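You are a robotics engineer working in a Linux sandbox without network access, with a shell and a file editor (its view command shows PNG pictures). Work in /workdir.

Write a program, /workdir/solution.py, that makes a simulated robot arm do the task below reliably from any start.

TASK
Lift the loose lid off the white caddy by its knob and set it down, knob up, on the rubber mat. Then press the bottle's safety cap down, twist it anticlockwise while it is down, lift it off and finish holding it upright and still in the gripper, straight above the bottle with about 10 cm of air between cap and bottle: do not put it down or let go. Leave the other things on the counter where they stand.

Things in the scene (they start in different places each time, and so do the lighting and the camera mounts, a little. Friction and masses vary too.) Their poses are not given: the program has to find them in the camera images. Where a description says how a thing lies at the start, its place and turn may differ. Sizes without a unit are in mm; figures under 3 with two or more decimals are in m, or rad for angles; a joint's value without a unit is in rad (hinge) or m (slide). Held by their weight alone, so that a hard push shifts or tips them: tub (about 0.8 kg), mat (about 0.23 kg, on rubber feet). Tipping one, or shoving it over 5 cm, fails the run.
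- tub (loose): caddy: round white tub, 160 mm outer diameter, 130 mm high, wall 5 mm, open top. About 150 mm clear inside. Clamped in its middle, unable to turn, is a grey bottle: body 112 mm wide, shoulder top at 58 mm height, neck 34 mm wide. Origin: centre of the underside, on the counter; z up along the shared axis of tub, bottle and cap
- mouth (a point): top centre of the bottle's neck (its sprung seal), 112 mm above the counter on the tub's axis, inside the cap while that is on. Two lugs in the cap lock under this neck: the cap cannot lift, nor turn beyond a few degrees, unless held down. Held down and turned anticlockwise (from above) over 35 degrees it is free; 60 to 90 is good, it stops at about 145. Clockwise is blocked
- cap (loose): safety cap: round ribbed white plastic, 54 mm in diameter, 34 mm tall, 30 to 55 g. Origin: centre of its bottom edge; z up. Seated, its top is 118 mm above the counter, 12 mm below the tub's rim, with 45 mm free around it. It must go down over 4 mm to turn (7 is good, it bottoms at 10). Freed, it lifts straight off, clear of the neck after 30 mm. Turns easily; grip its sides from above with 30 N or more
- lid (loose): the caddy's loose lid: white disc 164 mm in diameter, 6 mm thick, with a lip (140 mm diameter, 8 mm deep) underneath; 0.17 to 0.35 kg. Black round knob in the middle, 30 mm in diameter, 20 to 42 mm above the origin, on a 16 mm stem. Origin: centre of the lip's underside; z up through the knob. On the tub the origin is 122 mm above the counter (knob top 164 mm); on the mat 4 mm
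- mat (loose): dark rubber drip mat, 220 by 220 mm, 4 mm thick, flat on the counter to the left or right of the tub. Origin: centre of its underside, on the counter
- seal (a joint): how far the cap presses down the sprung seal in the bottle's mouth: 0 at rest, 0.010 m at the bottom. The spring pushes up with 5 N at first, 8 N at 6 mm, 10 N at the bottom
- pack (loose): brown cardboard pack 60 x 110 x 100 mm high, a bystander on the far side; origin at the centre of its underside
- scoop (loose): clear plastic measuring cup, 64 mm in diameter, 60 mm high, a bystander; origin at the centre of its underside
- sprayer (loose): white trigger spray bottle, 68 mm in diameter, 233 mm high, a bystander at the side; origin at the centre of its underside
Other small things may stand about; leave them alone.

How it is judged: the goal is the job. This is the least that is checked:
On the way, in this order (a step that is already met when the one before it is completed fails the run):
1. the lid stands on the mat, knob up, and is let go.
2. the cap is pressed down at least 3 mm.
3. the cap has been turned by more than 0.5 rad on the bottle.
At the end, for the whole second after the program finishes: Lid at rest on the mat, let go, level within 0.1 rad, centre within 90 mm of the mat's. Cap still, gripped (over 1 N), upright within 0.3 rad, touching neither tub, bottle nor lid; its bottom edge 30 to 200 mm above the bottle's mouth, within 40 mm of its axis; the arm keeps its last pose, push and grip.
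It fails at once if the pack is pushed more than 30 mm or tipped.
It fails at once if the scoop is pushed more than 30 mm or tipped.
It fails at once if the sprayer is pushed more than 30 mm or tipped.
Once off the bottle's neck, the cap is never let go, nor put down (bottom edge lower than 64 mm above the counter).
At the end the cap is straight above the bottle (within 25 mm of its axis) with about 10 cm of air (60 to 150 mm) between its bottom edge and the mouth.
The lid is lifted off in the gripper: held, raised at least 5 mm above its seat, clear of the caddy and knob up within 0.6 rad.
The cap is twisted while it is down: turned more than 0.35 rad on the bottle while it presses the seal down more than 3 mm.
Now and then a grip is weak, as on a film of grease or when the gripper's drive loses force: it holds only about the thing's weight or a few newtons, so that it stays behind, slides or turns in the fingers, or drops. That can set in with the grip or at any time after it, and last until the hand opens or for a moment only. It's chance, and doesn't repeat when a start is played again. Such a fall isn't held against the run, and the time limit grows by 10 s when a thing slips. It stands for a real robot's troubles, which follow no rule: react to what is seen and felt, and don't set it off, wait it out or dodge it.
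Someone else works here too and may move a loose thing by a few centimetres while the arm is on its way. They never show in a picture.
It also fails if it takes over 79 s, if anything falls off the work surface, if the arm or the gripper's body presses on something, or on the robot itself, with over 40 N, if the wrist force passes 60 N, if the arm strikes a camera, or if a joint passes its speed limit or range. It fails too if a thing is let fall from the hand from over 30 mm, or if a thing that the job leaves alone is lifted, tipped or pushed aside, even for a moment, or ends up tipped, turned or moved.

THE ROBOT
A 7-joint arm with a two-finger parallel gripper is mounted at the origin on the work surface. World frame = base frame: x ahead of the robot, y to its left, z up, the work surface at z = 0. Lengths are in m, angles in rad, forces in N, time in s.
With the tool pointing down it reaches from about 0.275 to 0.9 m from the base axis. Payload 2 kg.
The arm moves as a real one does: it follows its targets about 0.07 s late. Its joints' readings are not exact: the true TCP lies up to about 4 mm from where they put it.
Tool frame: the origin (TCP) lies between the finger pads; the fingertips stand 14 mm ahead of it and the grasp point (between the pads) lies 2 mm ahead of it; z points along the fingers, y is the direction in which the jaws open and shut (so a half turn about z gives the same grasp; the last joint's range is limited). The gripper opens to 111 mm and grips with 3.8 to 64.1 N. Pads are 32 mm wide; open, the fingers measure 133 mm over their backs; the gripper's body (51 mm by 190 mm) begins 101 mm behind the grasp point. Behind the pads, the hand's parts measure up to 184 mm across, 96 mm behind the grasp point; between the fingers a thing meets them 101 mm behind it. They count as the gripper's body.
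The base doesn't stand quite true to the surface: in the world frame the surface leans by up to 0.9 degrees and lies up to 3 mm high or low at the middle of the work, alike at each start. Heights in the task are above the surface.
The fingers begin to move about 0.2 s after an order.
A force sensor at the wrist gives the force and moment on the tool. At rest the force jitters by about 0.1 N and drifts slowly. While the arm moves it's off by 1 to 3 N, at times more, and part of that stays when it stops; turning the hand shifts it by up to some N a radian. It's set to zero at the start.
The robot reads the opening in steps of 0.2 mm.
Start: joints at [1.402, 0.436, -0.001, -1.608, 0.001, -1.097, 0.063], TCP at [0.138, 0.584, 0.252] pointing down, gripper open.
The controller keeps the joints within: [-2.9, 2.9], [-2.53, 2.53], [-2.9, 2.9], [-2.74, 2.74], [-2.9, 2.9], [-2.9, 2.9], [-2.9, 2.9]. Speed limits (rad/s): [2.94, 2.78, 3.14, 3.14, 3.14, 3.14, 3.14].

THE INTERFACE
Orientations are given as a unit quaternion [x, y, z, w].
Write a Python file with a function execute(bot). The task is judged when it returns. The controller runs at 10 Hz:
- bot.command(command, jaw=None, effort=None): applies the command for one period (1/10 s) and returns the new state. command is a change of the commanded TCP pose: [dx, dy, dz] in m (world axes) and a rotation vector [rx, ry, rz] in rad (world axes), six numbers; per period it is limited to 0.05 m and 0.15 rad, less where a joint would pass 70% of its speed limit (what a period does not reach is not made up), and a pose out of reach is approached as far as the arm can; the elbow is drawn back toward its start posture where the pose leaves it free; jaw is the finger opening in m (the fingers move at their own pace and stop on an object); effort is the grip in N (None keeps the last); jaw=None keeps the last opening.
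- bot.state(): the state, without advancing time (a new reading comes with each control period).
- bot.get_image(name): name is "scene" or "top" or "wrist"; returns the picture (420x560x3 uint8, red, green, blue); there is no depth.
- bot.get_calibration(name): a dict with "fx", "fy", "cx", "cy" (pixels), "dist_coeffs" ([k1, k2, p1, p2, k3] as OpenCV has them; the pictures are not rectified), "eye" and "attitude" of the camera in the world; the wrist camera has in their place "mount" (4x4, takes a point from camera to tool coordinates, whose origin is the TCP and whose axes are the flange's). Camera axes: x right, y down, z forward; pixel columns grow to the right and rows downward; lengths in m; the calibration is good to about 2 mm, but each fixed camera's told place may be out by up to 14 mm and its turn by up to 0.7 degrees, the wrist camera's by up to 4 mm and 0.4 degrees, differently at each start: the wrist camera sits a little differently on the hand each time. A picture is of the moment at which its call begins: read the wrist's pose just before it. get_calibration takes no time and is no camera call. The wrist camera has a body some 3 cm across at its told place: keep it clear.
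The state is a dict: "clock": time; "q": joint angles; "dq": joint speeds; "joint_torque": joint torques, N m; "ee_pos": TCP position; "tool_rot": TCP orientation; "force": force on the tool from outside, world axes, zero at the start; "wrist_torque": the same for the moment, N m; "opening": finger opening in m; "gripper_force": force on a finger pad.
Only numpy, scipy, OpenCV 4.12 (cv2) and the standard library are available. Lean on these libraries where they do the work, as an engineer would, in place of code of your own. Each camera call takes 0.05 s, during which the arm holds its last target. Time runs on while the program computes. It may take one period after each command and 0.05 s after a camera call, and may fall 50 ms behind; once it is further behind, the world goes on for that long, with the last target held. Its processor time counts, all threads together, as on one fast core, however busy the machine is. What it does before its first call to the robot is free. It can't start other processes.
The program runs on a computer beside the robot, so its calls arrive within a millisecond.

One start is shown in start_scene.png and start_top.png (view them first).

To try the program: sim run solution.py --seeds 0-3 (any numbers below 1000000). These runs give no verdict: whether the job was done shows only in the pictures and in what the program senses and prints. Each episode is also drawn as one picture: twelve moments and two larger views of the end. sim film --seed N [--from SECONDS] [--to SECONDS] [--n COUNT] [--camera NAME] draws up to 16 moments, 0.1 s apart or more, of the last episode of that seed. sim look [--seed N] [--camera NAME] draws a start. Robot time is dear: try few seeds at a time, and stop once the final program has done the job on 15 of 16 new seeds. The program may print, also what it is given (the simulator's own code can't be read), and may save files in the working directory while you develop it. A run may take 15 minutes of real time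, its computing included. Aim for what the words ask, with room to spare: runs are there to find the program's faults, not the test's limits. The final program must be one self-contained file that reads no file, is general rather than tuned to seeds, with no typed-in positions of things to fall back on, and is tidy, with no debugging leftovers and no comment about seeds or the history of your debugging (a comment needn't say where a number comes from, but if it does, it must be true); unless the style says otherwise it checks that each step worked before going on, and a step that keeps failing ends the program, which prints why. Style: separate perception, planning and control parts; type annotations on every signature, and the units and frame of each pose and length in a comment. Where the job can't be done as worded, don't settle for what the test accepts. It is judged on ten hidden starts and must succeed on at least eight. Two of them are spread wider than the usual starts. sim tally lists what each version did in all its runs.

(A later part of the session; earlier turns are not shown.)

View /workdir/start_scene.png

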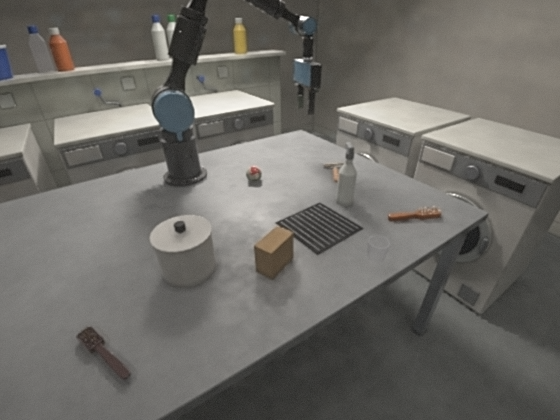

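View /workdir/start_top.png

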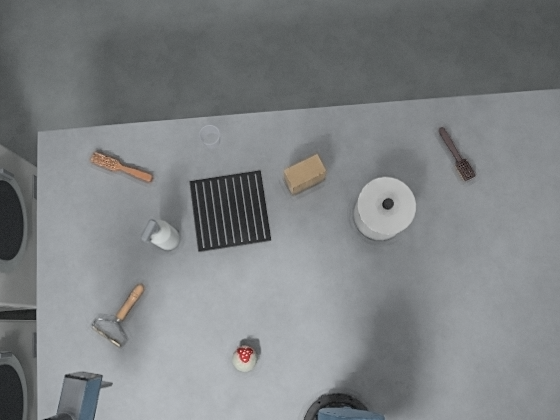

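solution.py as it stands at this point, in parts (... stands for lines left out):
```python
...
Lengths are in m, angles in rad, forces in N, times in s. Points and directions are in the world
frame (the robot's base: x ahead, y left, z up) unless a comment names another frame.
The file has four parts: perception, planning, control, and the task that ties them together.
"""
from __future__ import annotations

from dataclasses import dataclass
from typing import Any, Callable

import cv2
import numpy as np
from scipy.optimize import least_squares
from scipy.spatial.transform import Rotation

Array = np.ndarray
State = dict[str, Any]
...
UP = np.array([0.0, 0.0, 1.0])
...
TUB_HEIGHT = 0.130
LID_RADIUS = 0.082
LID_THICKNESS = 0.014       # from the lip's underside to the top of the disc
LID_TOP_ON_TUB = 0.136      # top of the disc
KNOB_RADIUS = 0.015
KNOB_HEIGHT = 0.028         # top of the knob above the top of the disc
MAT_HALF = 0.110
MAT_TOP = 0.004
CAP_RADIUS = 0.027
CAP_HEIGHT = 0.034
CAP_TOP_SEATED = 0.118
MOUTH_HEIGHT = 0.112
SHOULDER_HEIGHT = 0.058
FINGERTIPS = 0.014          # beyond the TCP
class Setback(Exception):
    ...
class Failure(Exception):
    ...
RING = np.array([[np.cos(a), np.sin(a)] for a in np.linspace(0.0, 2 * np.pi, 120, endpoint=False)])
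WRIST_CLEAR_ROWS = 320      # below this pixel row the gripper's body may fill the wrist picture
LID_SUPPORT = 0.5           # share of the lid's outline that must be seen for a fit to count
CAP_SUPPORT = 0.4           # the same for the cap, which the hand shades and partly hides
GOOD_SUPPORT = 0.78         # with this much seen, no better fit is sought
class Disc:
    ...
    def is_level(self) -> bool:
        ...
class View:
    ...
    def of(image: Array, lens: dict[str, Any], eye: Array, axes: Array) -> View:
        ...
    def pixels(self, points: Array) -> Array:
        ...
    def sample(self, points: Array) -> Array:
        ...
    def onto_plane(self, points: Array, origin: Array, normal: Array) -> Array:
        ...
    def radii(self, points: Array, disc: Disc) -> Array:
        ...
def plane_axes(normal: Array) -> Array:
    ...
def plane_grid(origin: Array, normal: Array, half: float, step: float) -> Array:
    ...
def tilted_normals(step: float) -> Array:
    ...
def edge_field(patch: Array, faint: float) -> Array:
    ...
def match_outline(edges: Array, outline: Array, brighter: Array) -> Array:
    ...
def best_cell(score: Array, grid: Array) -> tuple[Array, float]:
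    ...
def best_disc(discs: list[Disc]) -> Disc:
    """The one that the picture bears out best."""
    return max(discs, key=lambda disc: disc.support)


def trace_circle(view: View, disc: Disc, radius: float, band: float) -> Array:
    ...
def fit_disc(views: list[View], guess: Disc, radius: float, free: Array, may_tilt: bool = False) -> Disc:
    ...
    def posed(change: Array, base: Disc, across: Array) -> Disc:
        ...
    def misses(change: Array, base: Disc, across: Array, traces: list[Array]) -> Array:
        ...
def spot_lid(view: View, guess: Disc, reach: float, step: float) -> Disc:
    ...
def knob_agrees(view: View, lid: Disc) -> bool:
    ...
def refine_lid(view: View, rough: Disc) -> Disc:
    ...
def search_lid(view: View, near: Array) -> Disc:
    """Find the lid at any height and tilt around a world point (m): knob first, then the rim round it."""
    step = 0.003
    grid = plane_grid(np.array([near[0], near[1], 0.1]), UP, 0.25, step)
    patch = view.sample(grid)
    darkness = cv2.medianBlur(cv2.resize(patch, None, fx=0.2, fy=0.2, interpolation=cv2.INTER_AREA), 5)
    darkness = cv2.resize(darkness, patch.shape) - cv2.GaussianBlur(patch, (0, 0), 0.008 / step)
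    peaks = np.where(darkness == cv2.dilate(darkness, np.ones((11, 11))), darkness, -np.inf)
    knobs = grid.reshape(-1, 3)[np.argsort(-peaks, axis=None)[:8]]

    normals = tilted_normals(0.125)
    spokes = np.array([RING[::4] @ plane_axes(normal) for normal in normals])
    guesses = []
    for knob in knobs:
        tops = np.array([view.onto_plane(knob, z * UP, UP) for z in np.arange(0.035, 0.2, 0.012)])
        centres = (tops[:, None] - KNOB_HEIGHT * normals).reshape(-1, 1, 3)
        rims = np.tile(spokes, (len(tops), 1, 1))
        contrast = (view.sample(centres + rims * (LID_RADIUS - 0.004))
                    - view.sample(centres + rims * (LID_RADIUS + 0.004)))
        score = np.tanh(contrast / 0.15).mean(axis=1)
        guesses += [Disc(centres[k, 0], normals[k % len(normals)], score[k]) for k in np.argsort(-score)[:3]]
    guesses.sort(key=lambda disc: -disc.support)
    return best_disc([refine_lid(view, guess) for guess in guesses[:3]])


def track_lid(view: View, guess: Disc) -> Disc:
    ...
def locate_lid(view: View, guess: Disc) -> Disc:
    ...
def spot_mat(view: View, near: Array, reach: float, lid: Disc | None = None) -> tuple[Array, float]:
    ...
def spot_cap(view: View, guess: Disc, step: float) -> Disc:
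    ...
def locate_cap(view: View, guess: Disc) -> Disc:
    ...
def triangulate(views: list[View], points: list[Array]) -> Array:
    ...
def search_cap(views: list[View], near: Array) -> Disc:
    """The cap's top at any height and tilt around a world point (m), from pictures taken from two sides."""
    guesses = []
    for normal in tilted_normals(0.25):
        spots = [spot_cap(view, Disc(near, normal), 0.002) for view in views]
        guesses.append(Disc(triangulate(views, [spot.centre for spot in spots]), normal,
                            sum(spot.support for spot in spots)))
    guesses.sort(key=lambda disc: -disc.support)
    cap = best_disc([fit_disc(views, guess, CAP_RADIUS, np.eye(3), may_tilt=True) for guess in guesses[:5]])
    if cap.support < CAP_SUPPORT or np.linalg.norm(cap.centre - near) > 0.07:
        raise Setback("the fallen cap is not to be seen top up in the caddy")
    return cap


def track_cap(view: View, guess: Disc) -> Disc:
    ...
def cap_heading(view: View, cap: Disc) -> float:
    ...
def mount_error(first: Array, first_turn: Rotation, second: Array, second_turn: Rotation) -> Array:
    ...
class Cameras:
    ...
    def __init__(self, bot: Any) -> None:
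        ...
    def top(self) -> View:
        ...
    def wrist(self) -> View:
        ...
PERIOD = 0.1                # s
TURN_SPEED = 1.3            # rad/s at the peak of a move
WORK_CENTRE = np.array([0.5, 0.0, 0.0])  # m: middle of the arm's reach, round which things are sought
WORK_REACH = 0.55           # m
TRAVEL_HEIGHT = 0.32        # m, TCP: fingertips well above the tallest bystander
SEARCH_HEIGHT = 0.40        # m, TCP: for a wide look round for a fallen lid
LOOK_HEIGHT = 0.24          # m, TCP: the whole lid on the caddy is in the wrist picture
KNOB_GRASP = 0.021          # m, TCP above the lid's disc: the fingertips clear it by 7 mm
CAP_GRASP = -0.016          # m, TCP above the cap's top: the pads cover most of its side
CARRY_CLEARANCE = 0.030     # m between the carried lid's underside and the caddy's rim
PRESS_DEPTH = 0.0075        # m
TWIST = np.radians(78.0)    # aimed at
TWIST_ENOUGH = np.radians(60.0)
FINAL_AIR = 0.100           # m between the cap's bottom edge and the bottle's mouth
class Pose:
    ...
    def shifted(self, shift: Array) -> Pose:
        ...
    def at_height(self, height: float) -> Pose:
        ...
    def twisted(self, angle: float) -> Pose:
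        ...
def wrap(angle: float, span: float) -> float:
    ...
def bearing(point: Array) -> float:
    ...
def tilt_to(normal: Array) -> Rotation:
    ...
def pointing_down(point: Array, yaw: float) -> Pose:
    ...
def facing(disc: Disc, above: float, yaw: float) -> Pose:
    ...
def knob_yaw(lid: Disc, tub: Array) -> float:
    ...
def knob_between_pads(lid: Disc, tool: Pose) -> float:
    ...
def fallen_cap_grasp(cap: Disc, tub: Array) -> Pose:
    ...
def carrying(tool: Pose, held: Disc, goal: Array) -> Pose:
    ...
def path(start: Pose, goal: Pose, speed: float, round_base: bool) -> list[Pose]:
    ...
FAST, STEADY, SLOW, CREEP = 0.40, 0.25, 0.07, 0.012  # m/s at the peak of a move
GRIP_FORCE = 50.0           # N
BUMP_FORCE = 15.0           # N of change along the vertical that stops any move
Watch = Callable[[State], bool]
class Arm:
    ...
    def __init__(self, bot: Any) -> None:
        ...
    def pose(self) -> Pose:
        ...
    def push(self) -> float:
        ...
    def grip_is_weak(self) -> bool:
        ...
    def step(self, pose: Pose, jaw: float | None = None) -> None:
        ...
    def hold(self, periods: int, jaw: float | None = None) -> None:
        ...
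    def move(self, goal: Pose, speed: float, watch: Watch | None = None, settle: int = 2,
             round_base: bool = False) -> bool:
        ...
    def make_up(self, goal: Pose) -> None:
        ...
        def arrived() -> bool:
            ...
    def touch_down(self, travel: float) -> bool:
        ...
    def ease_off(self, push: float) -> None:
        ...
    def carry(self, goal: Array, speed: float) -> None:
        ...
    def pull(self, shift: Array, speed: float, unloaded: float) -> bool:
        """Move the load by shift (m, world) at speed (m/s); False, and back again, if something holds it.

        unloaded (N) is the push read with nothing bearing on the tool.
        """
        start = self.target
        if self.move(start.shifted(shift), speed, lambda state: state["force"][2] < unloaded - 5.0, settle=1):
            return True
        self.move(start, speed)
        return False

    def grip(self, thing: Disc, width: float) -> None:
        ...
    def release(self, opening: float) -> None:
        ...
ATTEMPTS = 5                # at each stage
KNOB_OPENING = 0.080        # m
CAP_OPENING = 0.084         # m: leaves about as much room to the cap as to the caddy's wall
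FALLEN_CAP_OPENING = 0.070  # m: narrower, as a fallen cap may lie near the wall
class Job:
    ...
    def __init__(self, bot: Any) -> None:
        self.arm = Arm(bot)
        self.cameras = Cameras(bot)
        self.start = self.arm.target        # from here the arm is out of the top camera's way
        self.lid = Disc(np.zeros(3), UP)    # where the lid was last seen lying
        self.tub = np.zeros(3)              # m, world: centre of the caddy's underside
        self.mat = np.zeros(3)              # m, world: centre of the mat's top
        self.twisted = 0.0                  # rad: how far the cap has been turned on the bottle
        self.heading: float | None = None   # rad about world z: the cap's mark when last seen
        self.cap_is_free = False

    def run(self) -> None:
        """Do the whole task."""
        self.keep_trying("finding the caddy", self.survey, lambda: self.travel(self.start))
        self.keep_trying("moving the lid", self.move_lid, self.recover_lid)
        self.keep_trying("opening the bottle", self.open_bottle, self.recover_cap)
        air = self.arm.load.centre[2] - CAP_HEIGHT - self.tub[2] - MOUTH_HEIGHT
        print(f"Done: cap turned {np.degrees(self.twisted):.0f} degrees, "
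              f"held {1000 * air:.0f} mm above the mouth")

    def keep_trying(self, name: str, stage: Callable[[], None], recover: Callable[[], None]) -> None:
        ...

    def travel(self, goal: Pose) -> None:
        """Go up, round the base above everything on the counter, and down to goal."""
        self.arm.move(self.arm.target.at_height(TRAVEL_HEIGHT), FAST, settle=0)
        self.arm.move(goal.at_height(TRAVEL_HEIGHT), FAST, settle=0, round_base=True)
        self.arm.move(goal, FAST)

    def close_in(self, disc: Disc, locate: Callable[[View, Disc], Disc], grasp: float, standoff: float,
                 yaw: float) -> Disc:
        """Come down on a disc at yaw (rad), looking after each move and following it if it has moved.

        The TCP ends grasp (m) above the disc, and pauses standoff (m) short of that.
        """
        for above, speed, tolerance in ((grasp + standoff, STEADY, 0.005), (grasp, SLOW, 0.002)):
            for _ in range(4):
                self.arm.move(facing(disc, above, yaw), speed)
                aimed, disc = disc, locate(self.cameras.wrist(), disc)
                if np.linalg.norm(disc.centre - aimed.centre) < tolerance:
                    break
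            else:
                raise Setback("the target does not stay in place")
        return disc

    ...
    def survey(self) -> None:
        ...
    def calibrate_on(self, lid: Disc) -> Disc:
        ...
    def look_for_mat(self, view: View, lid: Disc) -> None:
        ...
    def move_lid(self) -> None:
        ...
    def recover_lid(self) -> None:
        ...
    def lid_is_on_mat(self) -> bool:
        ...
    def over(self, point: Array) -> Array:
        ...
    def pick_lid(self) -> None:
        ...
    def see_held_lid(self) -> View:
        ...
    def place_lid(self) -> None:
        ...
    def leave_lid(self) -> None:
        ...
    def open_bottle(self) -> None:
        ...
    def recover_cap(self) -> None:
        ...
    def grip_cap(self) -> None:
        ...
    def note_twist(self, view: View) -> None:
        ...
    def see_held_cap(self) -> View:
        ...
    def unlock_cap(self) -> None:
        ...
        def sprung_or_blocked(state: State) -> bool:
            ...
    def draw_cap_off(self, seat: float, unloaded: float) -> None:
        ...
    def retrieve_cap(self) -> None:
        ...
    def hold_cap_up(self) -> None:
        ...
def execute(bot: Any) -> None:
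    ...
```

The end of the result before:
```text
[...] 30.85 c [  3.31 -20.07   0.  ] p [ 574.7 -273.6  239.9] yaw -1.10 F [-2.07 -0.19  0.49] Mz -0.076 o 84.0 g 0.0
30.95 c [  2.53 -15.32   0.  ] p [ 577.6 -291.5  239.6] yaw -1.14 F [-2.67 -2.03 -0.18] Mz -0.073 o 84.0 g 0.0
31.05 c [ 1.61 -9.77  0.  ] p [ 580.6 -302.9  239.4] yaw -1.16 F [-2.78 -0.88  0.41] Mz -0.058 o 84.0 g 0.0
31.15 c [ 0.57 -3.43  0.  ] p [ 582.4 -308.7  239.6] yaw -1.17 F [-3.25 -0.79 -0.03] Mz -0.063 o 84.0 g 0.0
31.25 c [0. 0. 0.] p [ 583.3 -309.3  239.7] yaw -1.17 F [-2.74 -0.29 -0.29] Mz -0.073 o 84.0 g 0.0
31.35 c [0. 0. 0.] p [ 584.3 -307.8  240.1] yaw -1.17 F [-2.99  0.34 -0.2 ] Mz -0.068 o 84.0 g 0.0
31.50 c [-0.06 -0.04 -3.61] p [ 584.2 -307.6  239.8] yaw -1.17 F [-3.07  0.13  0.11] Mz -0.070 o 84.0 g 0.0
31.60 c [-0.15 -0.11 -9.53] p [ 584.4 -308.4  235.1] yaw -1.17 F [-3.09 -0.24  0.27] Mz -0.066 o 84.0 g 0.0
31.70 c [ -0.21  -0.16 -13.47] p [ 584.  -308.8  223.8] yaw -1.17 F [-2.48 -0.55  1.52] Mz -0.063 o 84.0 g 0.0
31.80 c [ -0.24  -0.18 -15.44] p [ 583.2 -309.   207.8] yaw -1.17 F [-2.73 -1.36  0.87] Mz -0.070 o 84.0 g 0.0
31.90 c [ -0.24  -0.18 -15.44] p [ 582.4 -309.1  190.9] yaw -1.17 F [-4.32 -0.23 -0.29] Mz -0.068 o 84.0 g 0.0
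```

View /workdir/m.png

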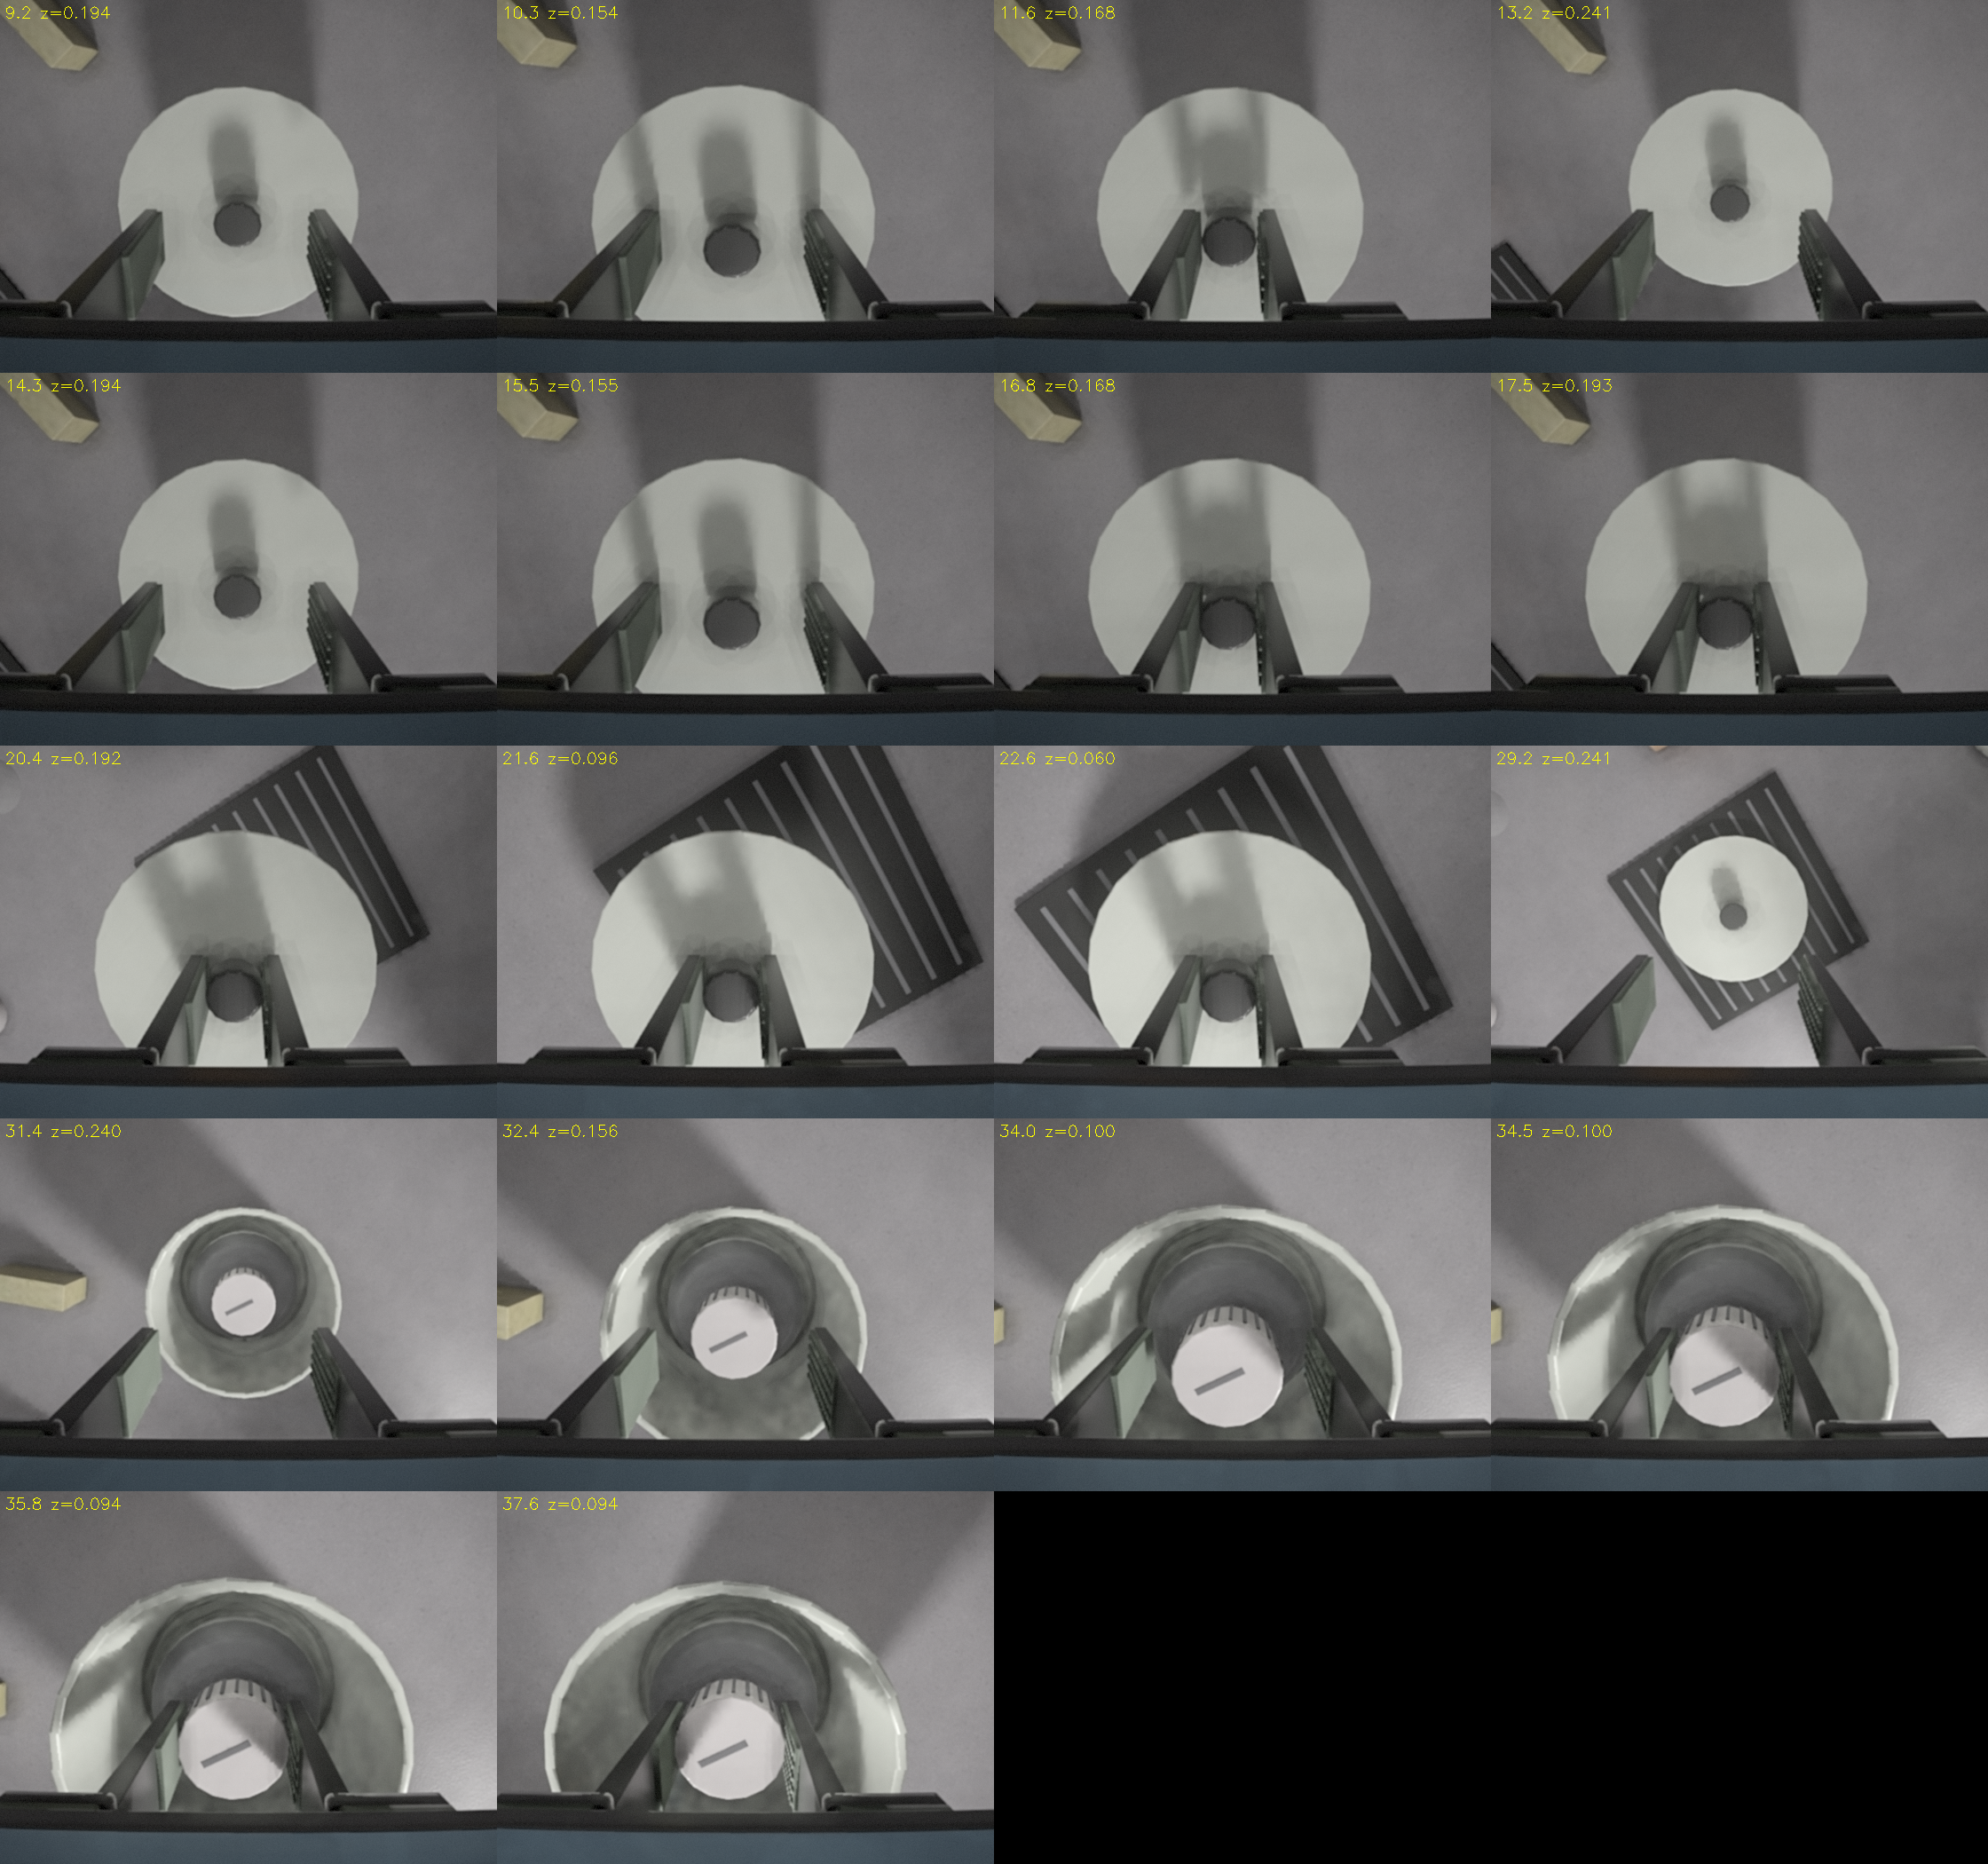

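```bash
cd /workdir; python3 - <<'E'
s=open('solution.py').read()
def rep(a,b,n=1):
    global s
    assert s.count(a)==n,(a,s.count(a))
    s=s.replace(a,b)
rep("from typing import","from operator import attrgetter\nfrom typing import")
rep("guesses.sort(key=lambda disc: -disc.support)",'guesses.sort(key=attrgetter("support"), reverse=True)',2)
rep("key=lambda disc: disc.support",'key=attrgetter("support")')
rep('''        start = self.target
        if self.move(start.shifted(shift), speed, lambda state: state["force"][2] < unloaded - 5.0, settle=1):
''','''        def snagged(state: State) -> bool:
            return state["force"][2] < unloaded - 5.0

        start = self.target
        if self.move(start.shifted(shift), speed, snagged, settle=1):
''')
rep("lambda: self.travel(self.start))","self.return_to_start)")
rep('''    def close_in(''','''    def return_to_start(self) -> None:
        """Take the arm out of the top camera's way."""
        self.travel(self.start)

    def close_in(''')
rep("self.start = self.arm.target        # from here the arm is out of the top camera's way","self.start = self.arm.target")
open('solution.py','w').write(s)
E
grep -n lambda solution.py; sed -n 1,400p solution.py
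```

```text
"""Take the lid off the caddy, set it on the mat, then open the bottle's safety cap and hold it up.

Lengths are in m, angles in rad, forces in N, times in s. Points and directions are in the world
frame (the robot's base: x ahead, y left, z up) unless a comment names another frame.
The file has four parts: perception, planning, control, and the task that ties them together.
"""
from __future__ import annotations

from dataclasses import dataclass
from operator import attrgetter
from typing import Any, Callable

import cv2
import numpy as np
from scipy.optimize import least_squares
from scipy.spatial.transform import Rotation

Array = np.ndarray
State = dict[str, Any]

cv2.setNumThreads(1)        # the time of all threads counts, and more threads only add to it

UP = np.array([0.0, 0.0, 1.0])

# Sizes of the things, m. Heights are above the counter unless said otherwise.
TUB_HEIGHT = 0.130
LID_RADIUS = 0.082
LID_THICKNESS = 0.014       # from the lip's underside to the top of the disc
LID_TOP_ON_TUB = 0.136      # top of the disc
KNOB_RADIUS = 0.015
KNOB_HEIGHT = 0.028         # top of the knob above the top of the disc
MAT_HALF = 0.110
MAT_TOP = 0.004
CAP_RADIUS = 0.027
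CAP_HEIGHT = 0.034
CAP_TOP_SEATED = 0.118
MOUTH_HEIGHT = 0.112
SHOULDER_HEIGHT = 0.058
FINGERTIPS = 0.014          # beyond the TCP


class Setback(Exception):
    """An attempt went wrong in a way that another attempt may mend."""


class Failure(Exception):
    """The job cannot go on."""


# ======================================================================================
# Perception: pictures in, poses out
# ======================================================================================

RING = np.array([[np.cos(a), np.sin(a)] for a in np.linspace(0.0, 2 * np.pi, 120, endpoint=False)])
WRIST_CLEAR_ROWS = 320      # below this pixel row the gripper's body may fill the wrist picture
LID_SUPPORT = 0.5           # share of the lid's outline that must be seen for a fit to count
CAP_SUPPORT = 0.4           # the same for the cap, which the hand shades and partly hides
GOOD_SUPPORT = 0.78         # with this much seen, no better fit is sought


@dataclass(frozen=True)
class Disc:
    """A round face: the top of the lid's disc or of the cap."""
    centre: Array           # m, world
    normal: Array           # unit vector, world
    support: float = 0.0    # how well the picture bears it out, 0 to 1

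    @property
    def is_level(self) -> bool:
        """Whether it is within 0.07 rad of level."""
        return bool(self.normal[2] > np.cos(0.07))


@dataclass(frozen=True)
class View:
    """One picture and the camera that took it."""
    shade: Array            # log brightness, so that edges are alike in light and in shadow
    lens: dict[str, Any]
    eye: Array              # m, world
    axes: Array             # 3x3, camera to world

    @staticmethod
    def of(image: Array, lens: dict[str, Any], eye: Array, axes: Array) -> View:
        """Wrap an RGB picture; eye (m) and axes are the camera's pose in the world."""
        grey = cv2.cvtColor(image, cv2.COLOR_RGB2GRAY).astype(np.float32)
        return View(np.log(grey + 15.0), lens, eye, axes)

    def pixels(self, points: Array) -> Array:
        """Column and row at which world points (m) appear."""
        local = (points - self.eye) @ self.axes
        xy = local[..., :2] / np.maximum(local[..., 2:], 1e-3)
        r2 = np.minimum(xy[..., :1] ** 2 + xy[..., 1:] ** 2, 2.0)
        k1, k2 = self.lens["dist_coeffs"][:2]
        scale = (1 + k1 * r2 + k2 * r2 ** 2) * [self.lens["fx"], self.lens["fy"]]
        return (xy * scale + [self.lens["cx"], self.lens["cy"]]).astype(np.float32)

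    def sample(self, points: Array) -> Array:
        """The shade seen at an (h, w, 3) array of world points, m."""
        return cv2.remap(self.shade, self.pixels(points), None, cv2.INTER_LINEAR,
                         borderMode=cv2.BORDER_REPLICATE)

    def onto_plane(self, points: Array, origin: Array, normal: Array) -> Array:
        """Slide world points (m) along their lines of sight onto the plane through origin (m)."""
        rays = points - self.eye
        return self.eye + rays * ((origin - self.eye) @ normal / (rays @ normal))[..., None]

    def radii(self, points: Array, disc: Disc) -> Array:
        """How far (m) from a disc's centre the lines of sight to world points (m) cross its plane."""
        return np.linalg.norm(self.onto_plane(points, disc.centre, disc.normal) - disc.centre, axis=-1)


def plane_axes(normal: Array) -> Array:
    """Two unit vectors (rows) across normal; world x and y if it is vertical."""
    first = np.cross([0.0, 1.0, 0.0], normal)
    first /= np.linalg.norm(first)
    return np.array([first, np.cross(normal, first)])


def plane_grid(origin: Array, normal: Array, half: float, step: float) -> Array:
    """World points (m) of a square patch of a plane, reaching half (m) each way from origin."""
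    count = round(half / step)
    ticks = np.arange(-count, count + 1) * step
    return origin + np.dstack(np.meshgrid(ticks, ticks)) @ plane_axes(normal)


def tilted_normals(step: float) -> Array:
    """Unit vectors (rows, world) spread step (rad) apart, from the vertical to about 1 rad off it."""
    slopes = np.arange(-1.0, 1.01, step)
    return Rotation.from_rotvec([[a, b, 0.0] for a in slopes for b in slopes
                                 if np.hypot(a, b) < 1.05]).apply(UP)


def edge_field(patch: Array, faint: float) -> Array:
    """Gradient directions of a patch, of length 1 on strong edges and 1/2 where the slope is faint."""
    smooth = cv2.GaussianBlur(patch, (0, 0), 1.0)
    along_x, along_y = cv2.Sobel(smooth, -1, 1, 0, scale=1 / 8), cv2.Sobel(smooth, -1, 0, 1, scale=1 / 8)
    return np.dstack([along_x, along_y]) / (cv2.magnitude(along_x, along_y) + faint)[..., None]


def match_outline(edges: Array, outline: Array, brighter: Array) -> Array:
    """Score (at most 1) at each cell of an outline, given in cells with directions to its bright side."""
    cells = np.round(outline).astype(int)
    reach = np.abs(cells).max()
    kernel = np.zeros((2 * reach + 1, 2 * reach + 1, 2), np.float32)
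    np.add.at(kernel, (cells[:, 1] + reach, cells[:, 0] + reach), brighter / len(cells))
    return sum(cv2.filter2D(edges[..., k], -1, kernel[..., k], borderType=cv2.BORDER_CONSTANT)
               for k in (0, 1))


def best_cell(score: Array, grid: Array) -> tuple[Array, float]:
    """The grid's world point (m) with the highest score, and that score."""
    cell = np.unravel_index(score.argmax(), score.shape)
    return grid[cell], float(score[cell])


def best_disc(discs: list[Disc]) -> Disc:
    """The one that the picture bears out best."""
    return max(discs, key=attrgetter("support"))


def trace_circle(view: View, disc: Disc, radius: float, band: float) -> Array:
    """World points (m) of the steepest edges within band (m) of a bright disc's outline (radius, m)."""
    radii = radius + np.linspace(-band, band, 41)
    spokes = RING @ plane_axes(disc.normal)
    profiles = view.sample(disc.centre + spokes[:, None] * radii[None, :, None])
    drop = -np.gradient(cv2.GaussianBlur(profiles, (7, 1), 1.5), radii, axis=1)
    drop = np.maximum(drop, -0.4 * drop)  # in places what lies beyond is the brighter
    peak = drop.argmax(axis=1)
    clear = (drop.max(axis=1) > 15.0) & (peak > 0) & (peak < len(radii) - 1)  # over 1.5 % per mm
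    return disc.centre + spokes[clear] * radii[peak[clear], None]


def fit_disc(views: list[View], guess: Disc, radius: float, free: Array, may_tilt: bool = False) -> Disc:
    """Fit the outline of a bright disc (radius, m) that lies within some 5 mm of the guess.

    Its centre may move only along the rows of free (world directions).
    """
    def posed(change: Array, base: Disc, across: Array) -> Disc:
        normal = base.normal + change[len(free):] @ across / radius if may_tilt else base.normal
        return Disc(base.centre + change[:len(free)] @ free, normal / np.linalg.norm(normal))

    def misses(change: Array, base: Disc, across: Array, traces: list[Array]) -> Array:
        moved = posed(change, base, across)
        return np.concatenate([view.radii(trace, moved) for view, trace in zip(views, traces)]) - radius

    disc, support = guess, 0.0
    for band, loss in ((0.007, "soft_l1"), (0.004, "soft_l1"), (0.002, "cauchy")):
        traces, across = [trace_circle(view, disc, radius, band) for view in views], plane_axes(disc.normal)
        if min(map(len, traces)) < 12:
            return Disc(guess.centre, guess.normal, 0.0)
        fit = least_squares(misses, np.zeros(len(free) + 2 * may_tilt), args=(disc, across, traces),
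                            loss=loss, f_scale=0.0004, x_scale=0.002, ftol=1e-3, gtol=None, max_nfev=25)
        disc = posed(fit.x, disc, across)
        support = float(np.sum(np.abs(fit.fun) < 0.0008) / (len(RING) * len(views)))
    return Disc(disc.centre, disc.normal, support)


def spot_lid(view: View, guess: Disc, reach: float, step: float) -> Disc:
    """The best bright disc with a dark knob in the guess's plane within reach (m), to one step (m)."""
    grid = plane_grid(guess.centre, guess.normal, reach + LID_RADIUS, step)
    rim = match_outline(edge_field(view.sample(grid), 0.03), RING * LID_RADIUS / step, -RING)
    raised = view.sample(grid + KNOB_HEIGHT * guess.normal)
    knob = match_outline(edge_field(raised, 0.08), RING * KNOB_RADIUS / step, RING)
    centre, score = best_cell(np.maximum(rim, 0.0) * np.maximum(knob, 0.0), grid)
    return Disc(centre, guess.normal, score)


def knob_agrees(view: View, lid: Disc) -> bool:
    """Whether the knob is where this pose puts it; the rim alone fits two tilts equally well."""
    spokes = RING[None] @ plane_axes(lid.normal)
    knob = view.sample(lid.centre + KNOB_HEIGHT * lid.normal + 0.7 * KNOB_RADIUS * spokes)
    white = np.median(view.sample(lid.centre + 0.8 * LID_RADIUS * spokes))
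    return bool(np.mean(knob < white - 0.25) > 0.85)


def refine_lid(view: View, rough: Disc) -> Disc:
    """Fit the lid's place, height and tilt; it is taken as level unless a tilt fits clearly better."""
    level = fit_disc([view], Disc(rough.centre, UP), LID_RADIUS, np.eye(3))
    if level.support > GOOD_SUPPORT:
        return level
    tilted = fit_disc([view], level if rough.is_level else rough, LID_RADIUS, np.eye(3), may_tilt=True)
    if tilted.is_level:
        return best_disc([level, fit_disc([view], Disc(tilted.centre, UP), LID_RADIUS, np.eye(3))])
    return tilted if tilted.support > level.support + 0.08 and knob_agrees(view, tilted) else level


def search_lid(view: View, near: Array) -> Disc:
    """Find the lid at any height and tilt around a world point (m): knob first, then the rim round it."""
    step = 0.003
    grid = plane_grid(np.array([near[0], near[1], 0.1]), UP, 0.25, step)
    patch = view.sample(grid)
    darkness = cv2.medianBlur(cv2.resize(patch, None, fx=0.2, fy=0.2, interpolation=cv2.INTER_AREA), 5)
    darkness = cv2.resize(darkness, patch.shape) - cv2.GaussianBlur(patch, (0, 0), 0.008 / step)
    peaks = np.where(darkness == cv2.dilate(darkness, np.ones((11, 11))), darkness, -np.inf)
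    knobs = grid.reshape(-1, 3)[np.argsort(-peaks, axis=None)[:8]]

    normals = tilted_normals(0.125)
    spokes = np.array([RING[::4] @ plane_axes(normal) for normal in normals])
    guesses = []
    for knob in knobs:
        tops = np.array([view.onto_plane(knob, z * UP, UP) for z in np.arange(0.035, 0.2, 0.012)])
        centres = (tops[:, None] - KNOB_HEIGHT * normals).reshape(-1, 1, 3)
        rims = np.tile(spokes, (len(tops), 1, 1))
        contrast = (view.sample(centres + rims * (LID_RADIUS - 0.004))
                    - view.sample(centres + rims * (LID_RADIUS + 0.004)))
        score = np.tanh(contrast / 0.15).mean(axis=1)
        guesses += [Disc(centres[k, 0], normals[k % len(normals)], score[k]) for k in np.argsort(-score)[:3]]
    guesses.sort(key=attrgetter("support"), reverse=True)
    return best_disc([refine_lid(view, guess) for guess in guesses[:3]])


def track_lid(view: View, guess: Disc) -> Disc:
    """The lid in a wrist picture, tried where it is expected and then within some cm of there."""
    lid = refine_lid(view, guess)
    for rise in (0.0, -0.008, 0.008, -0.016):
        if lid.support < GOOD_SUPPORT:
            rough = spot_lid(view, Disc(guess.centre + rise * UP, guess.normal), 0.07, 0.002)
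            lid = best_disc([lid, refine_lid(view, rough)])
    return best_disc([lid, refine_lid(view, lid)])


def locate_lid(view: View, guess: Disc) -> Disc:
    """The lid in a wrist picture, near the guess or failing that anywhere around."""
    lid = track_lid(view, guess)
    if lid.support < 0.65:
        lid = best_disc([lid, search_lid(view, guess.centre)])
    if lid.support < LID_SUPPORT:
        raise Setback("the lid is not to be seen")
    return lid


def spot_mat(view: View, near: Array, reach: float, lid: Disc | None = None) -> tuple[Array, float]:
    """Centre (m, world) and score of the best dark square at near's height, within reach (m) of it.

    For a wrist picture give the lid: what it and the gripper hide is then left out.
    """
    step = 0.004
    grid = plane_grid(near, UP, reach + 1.5 * MAT_HALF, step)
    unstriped = cv2.morphologyEx(view.sample(grid), cv2.MORPH_OPEN, np.ones((4, 4)))
    edges = edge_field(unstriped, 0.06)
    if lid is not None:
        pixels = view.pixels(grid)
        seen = np.all((pixels > 0) & (pixels < [view.shade.shape[1], WRIST_CLEAR_ROWS]), axis=-1)
        edges[~seen | (view.radii(grid, lid) < LID_RADIUS + 0.006)] = 0.0
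    along = np.linspace(-MAT_HALF, MAT_HALF, 56)
    scores = []
    for first in range(len(RING) // 4):
        outward = RING[first::len(RING) // 4]
        sides = MAT_HALF * outward[:, None] + along[None, :, None] * np.roll(outward, 1, axis=0)[:, None]
        scores.append(match_outline(edges, sides.reshape(-1, 2) / step, np.repeat(outward, len(along), 0)))
    within = np.linalg.norm(grid - near, axis=-1) <= reach
    return best_cell(np.max(scores, axis=0) * within, grid)


def spot_cap(view: View, guess: Disc, step: float) -> Disc:
    """The best bright disc of the cap's size in the guess's plane, within 7 cm of it, to one step (m)."""
    grid = plane_grid(guess.centre, guess.normal, 0.07 + CAP_RADIUS, step)
    score = match_outline(edge_field(view.sample(grid), 0.03), RING * CAP_RADIUS / step, -RING)
    centre, support = best_cell(score, grid)
    return Disc(centre, guess.normal, support)


def locate_cap(view: View, guess: Disc) -> Disc:
    """The top of the upright cap in a wrist picture, at the guess's height."""
    cap = fit_disc([view], spot_cap(view, guess, 0.001), CAP_RADIUS, np.eye(3)[:2])
    if cap.support < CAP_SUPPORT:
        raise Setback("the cap is not to be seen")
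    return cap


def triangulate(views: list[View], points: list[Array]) -> Array:
    """The world point (m) nearest to each view's line of sight to its point (m, world)."""
    rays = [(point - view.eye) / np.linalg.norm(point - view.eye) for view, point in zip(views, points)]
    across = [np.eye(3) - np.outer(ray, ray) for ray in rays]
    return np.linalg.solve(sum(across), sum(a @ view.eye for a, view in zip(across, views)))


def search_cap(views: list[View], near: Array) -> Disc:
    """The cap's top at any height and tilt around a world point (m), from pictures taken from two sides."""
    guesses = []
    for normal in tilted_normals(0.25):
        spots = [spot_cap(view, Disc(near, normal), 0.002) for view in views]
        guesses.append(Disc(triangulate(views, [spot.centre for spot in spots]), normal,
                            sum(spot.support for spot in spots)))
    guesses.sort(key=attrgetter("support"), reverse=True)
    cap = best_disc([fit_disc(views, guess, CAP_RADIUS, np.eye(3), may_tilt=True) for guess in guesses[:5]])
    if cap.support < CAP_SUPPORT or np.linalg.norm(cap.centre - near) > 0.07:
        raise Setback("the fallen cap is not to be seen top up in the caddy")
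    return cap


def track_cap(view: View, guess: Disc) -> Disc:
    """The cap's top when it can only have slid up or down from the guess."""
    centres = guess.centre + np.arange(-0.035, 0.0151, 0.001)[:, None, None] * UP
    spokes = RING @ plane_axes(guess.normal)
    contrast = (view.sample(centres + spokes * (CAP_RADIUS - 0.001))
                - view.sample(centres + spokes * (CAP_RADIUS + 0.001)))
    best = np.tanh(contrast / 0.15).mean(axis=1).argmax()
    return fit_disc([view], Disc(centres[best, 0], guess.normal), CAP_RADIUS, UP[None])


def cap_heading(view: View, cap: Disc) -> float:
    """Direction (rad about world z, up to a half turn) of the grey bar on the cap's top."""
    step = 0.0005
    grid = plane_grid(cap.centre, UP, CAP_RADIUS, step)
    thin_dark = cv2.morphologyEx(view.sample(grid), cv2.MORPH_BLACKHAT,
                                 cv2.getStructuringElement(cv2.MORPH_ELLIPSE, (15, 15)))
    thin_dark[np.linalg.norm(grid - cap.centre, axis=-1) > 0.7 * CAP_RADIUS] = 0.0
    marked = (thin_dark > 0.4 * np.percentile(thin_dark, 99)).astype(np.uint8)
    bar = max(cv2.findContours(marked, cv2.RETR_EXTERNAL, cv2.CHAIN_APPROX_NONE)[0],
              key=cv2.contourArea, default=None)
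    if bar is None:
        raise Setback("the mark on the cap is not to be seen")
    moments = cv2.moments(bar)
    return float(0.5 * np.arctan2(2 * moments["mu11"], moments["mu20"] - moments["mu02"]))


def mount_error(first: Array, first_turn: Rotation, second: Array, second_turn: Rotation) -> Array:
    """Shift (m, tool frame) to add to the wrist camera's place so that two sightings agree.

    first and second are the same point (m, world), seen with the tool turned differently about z.
    """
    lever = (first_turn.as_matrix() - second_turn.as_matrix())[:2, :2]
    return np.append(np.linalg.solve(lever, (second - first)[:2]), 0.0)


class Cameras:
    """Takes pictures and attaches the pose of the camera to each."""

    def __init__(self, bot: Any) -> None:
        self.bot = bot
        self.mount_shift = np.zeros(3)  # m, tool frame: correction to the wrist camera's told place

    def top(self) -> View:
        """A picture from the camera above the counter."""
        lens = self.bot.get_calibration("top")
        axes = Rotation.from_quat(lens["attitude"]).as_matrix()
        return View.of(self.bot.get_image("top"), lens, np.asarray(lens["eye"]), axes)

    def wrist(self) -> View:
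        """A picture from the camera on the hand."""
        lens, state = self.bot.get_calibration("wrist"), self.bot.state()
        mount, tool = np.asarray(lens["mount"]), Rotation.from_quat(state["tool_rot"]).as_matrix()
        eye = state["ee_pos"] + tool @ (mount[:3, 3] + self.mount_shift)
        return View.of(self.bot.get_image("wrist"), lens, eye, tool @ mount[:3, :3])


# ======================================================================================
# Planning: where the tool should be, and the way there
# ======================================================================================

PERIOD = 0.1                # s
TURN_SPEED = 1.3            # rad/s at the peak of a move
WORK_CENTRE = np.array([0.5, 0.0, 0.0])  # m: middle of the arm's reach, round which things are sought
WORK_REACH = 0.55           # m
TRAVEL_HEIGHT = 0.32        # m, TCP: fingertips well above the tallest bystander
SEARCH_HEIGHT = 0.40        # m, TCP: for a wide look round for a fallen lid
LOOK_HEIGHT = 0.24          # m, TCP: the whole lid on the caddy is in the wrist picture
KNOB_GRASP = 0.021          # m, TCP above the lid's disc: the fingertips clear it by 7 mm
CAP_GRASP = -0.016          # m, TCP above the cap's top: the pads cover most of its side
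```

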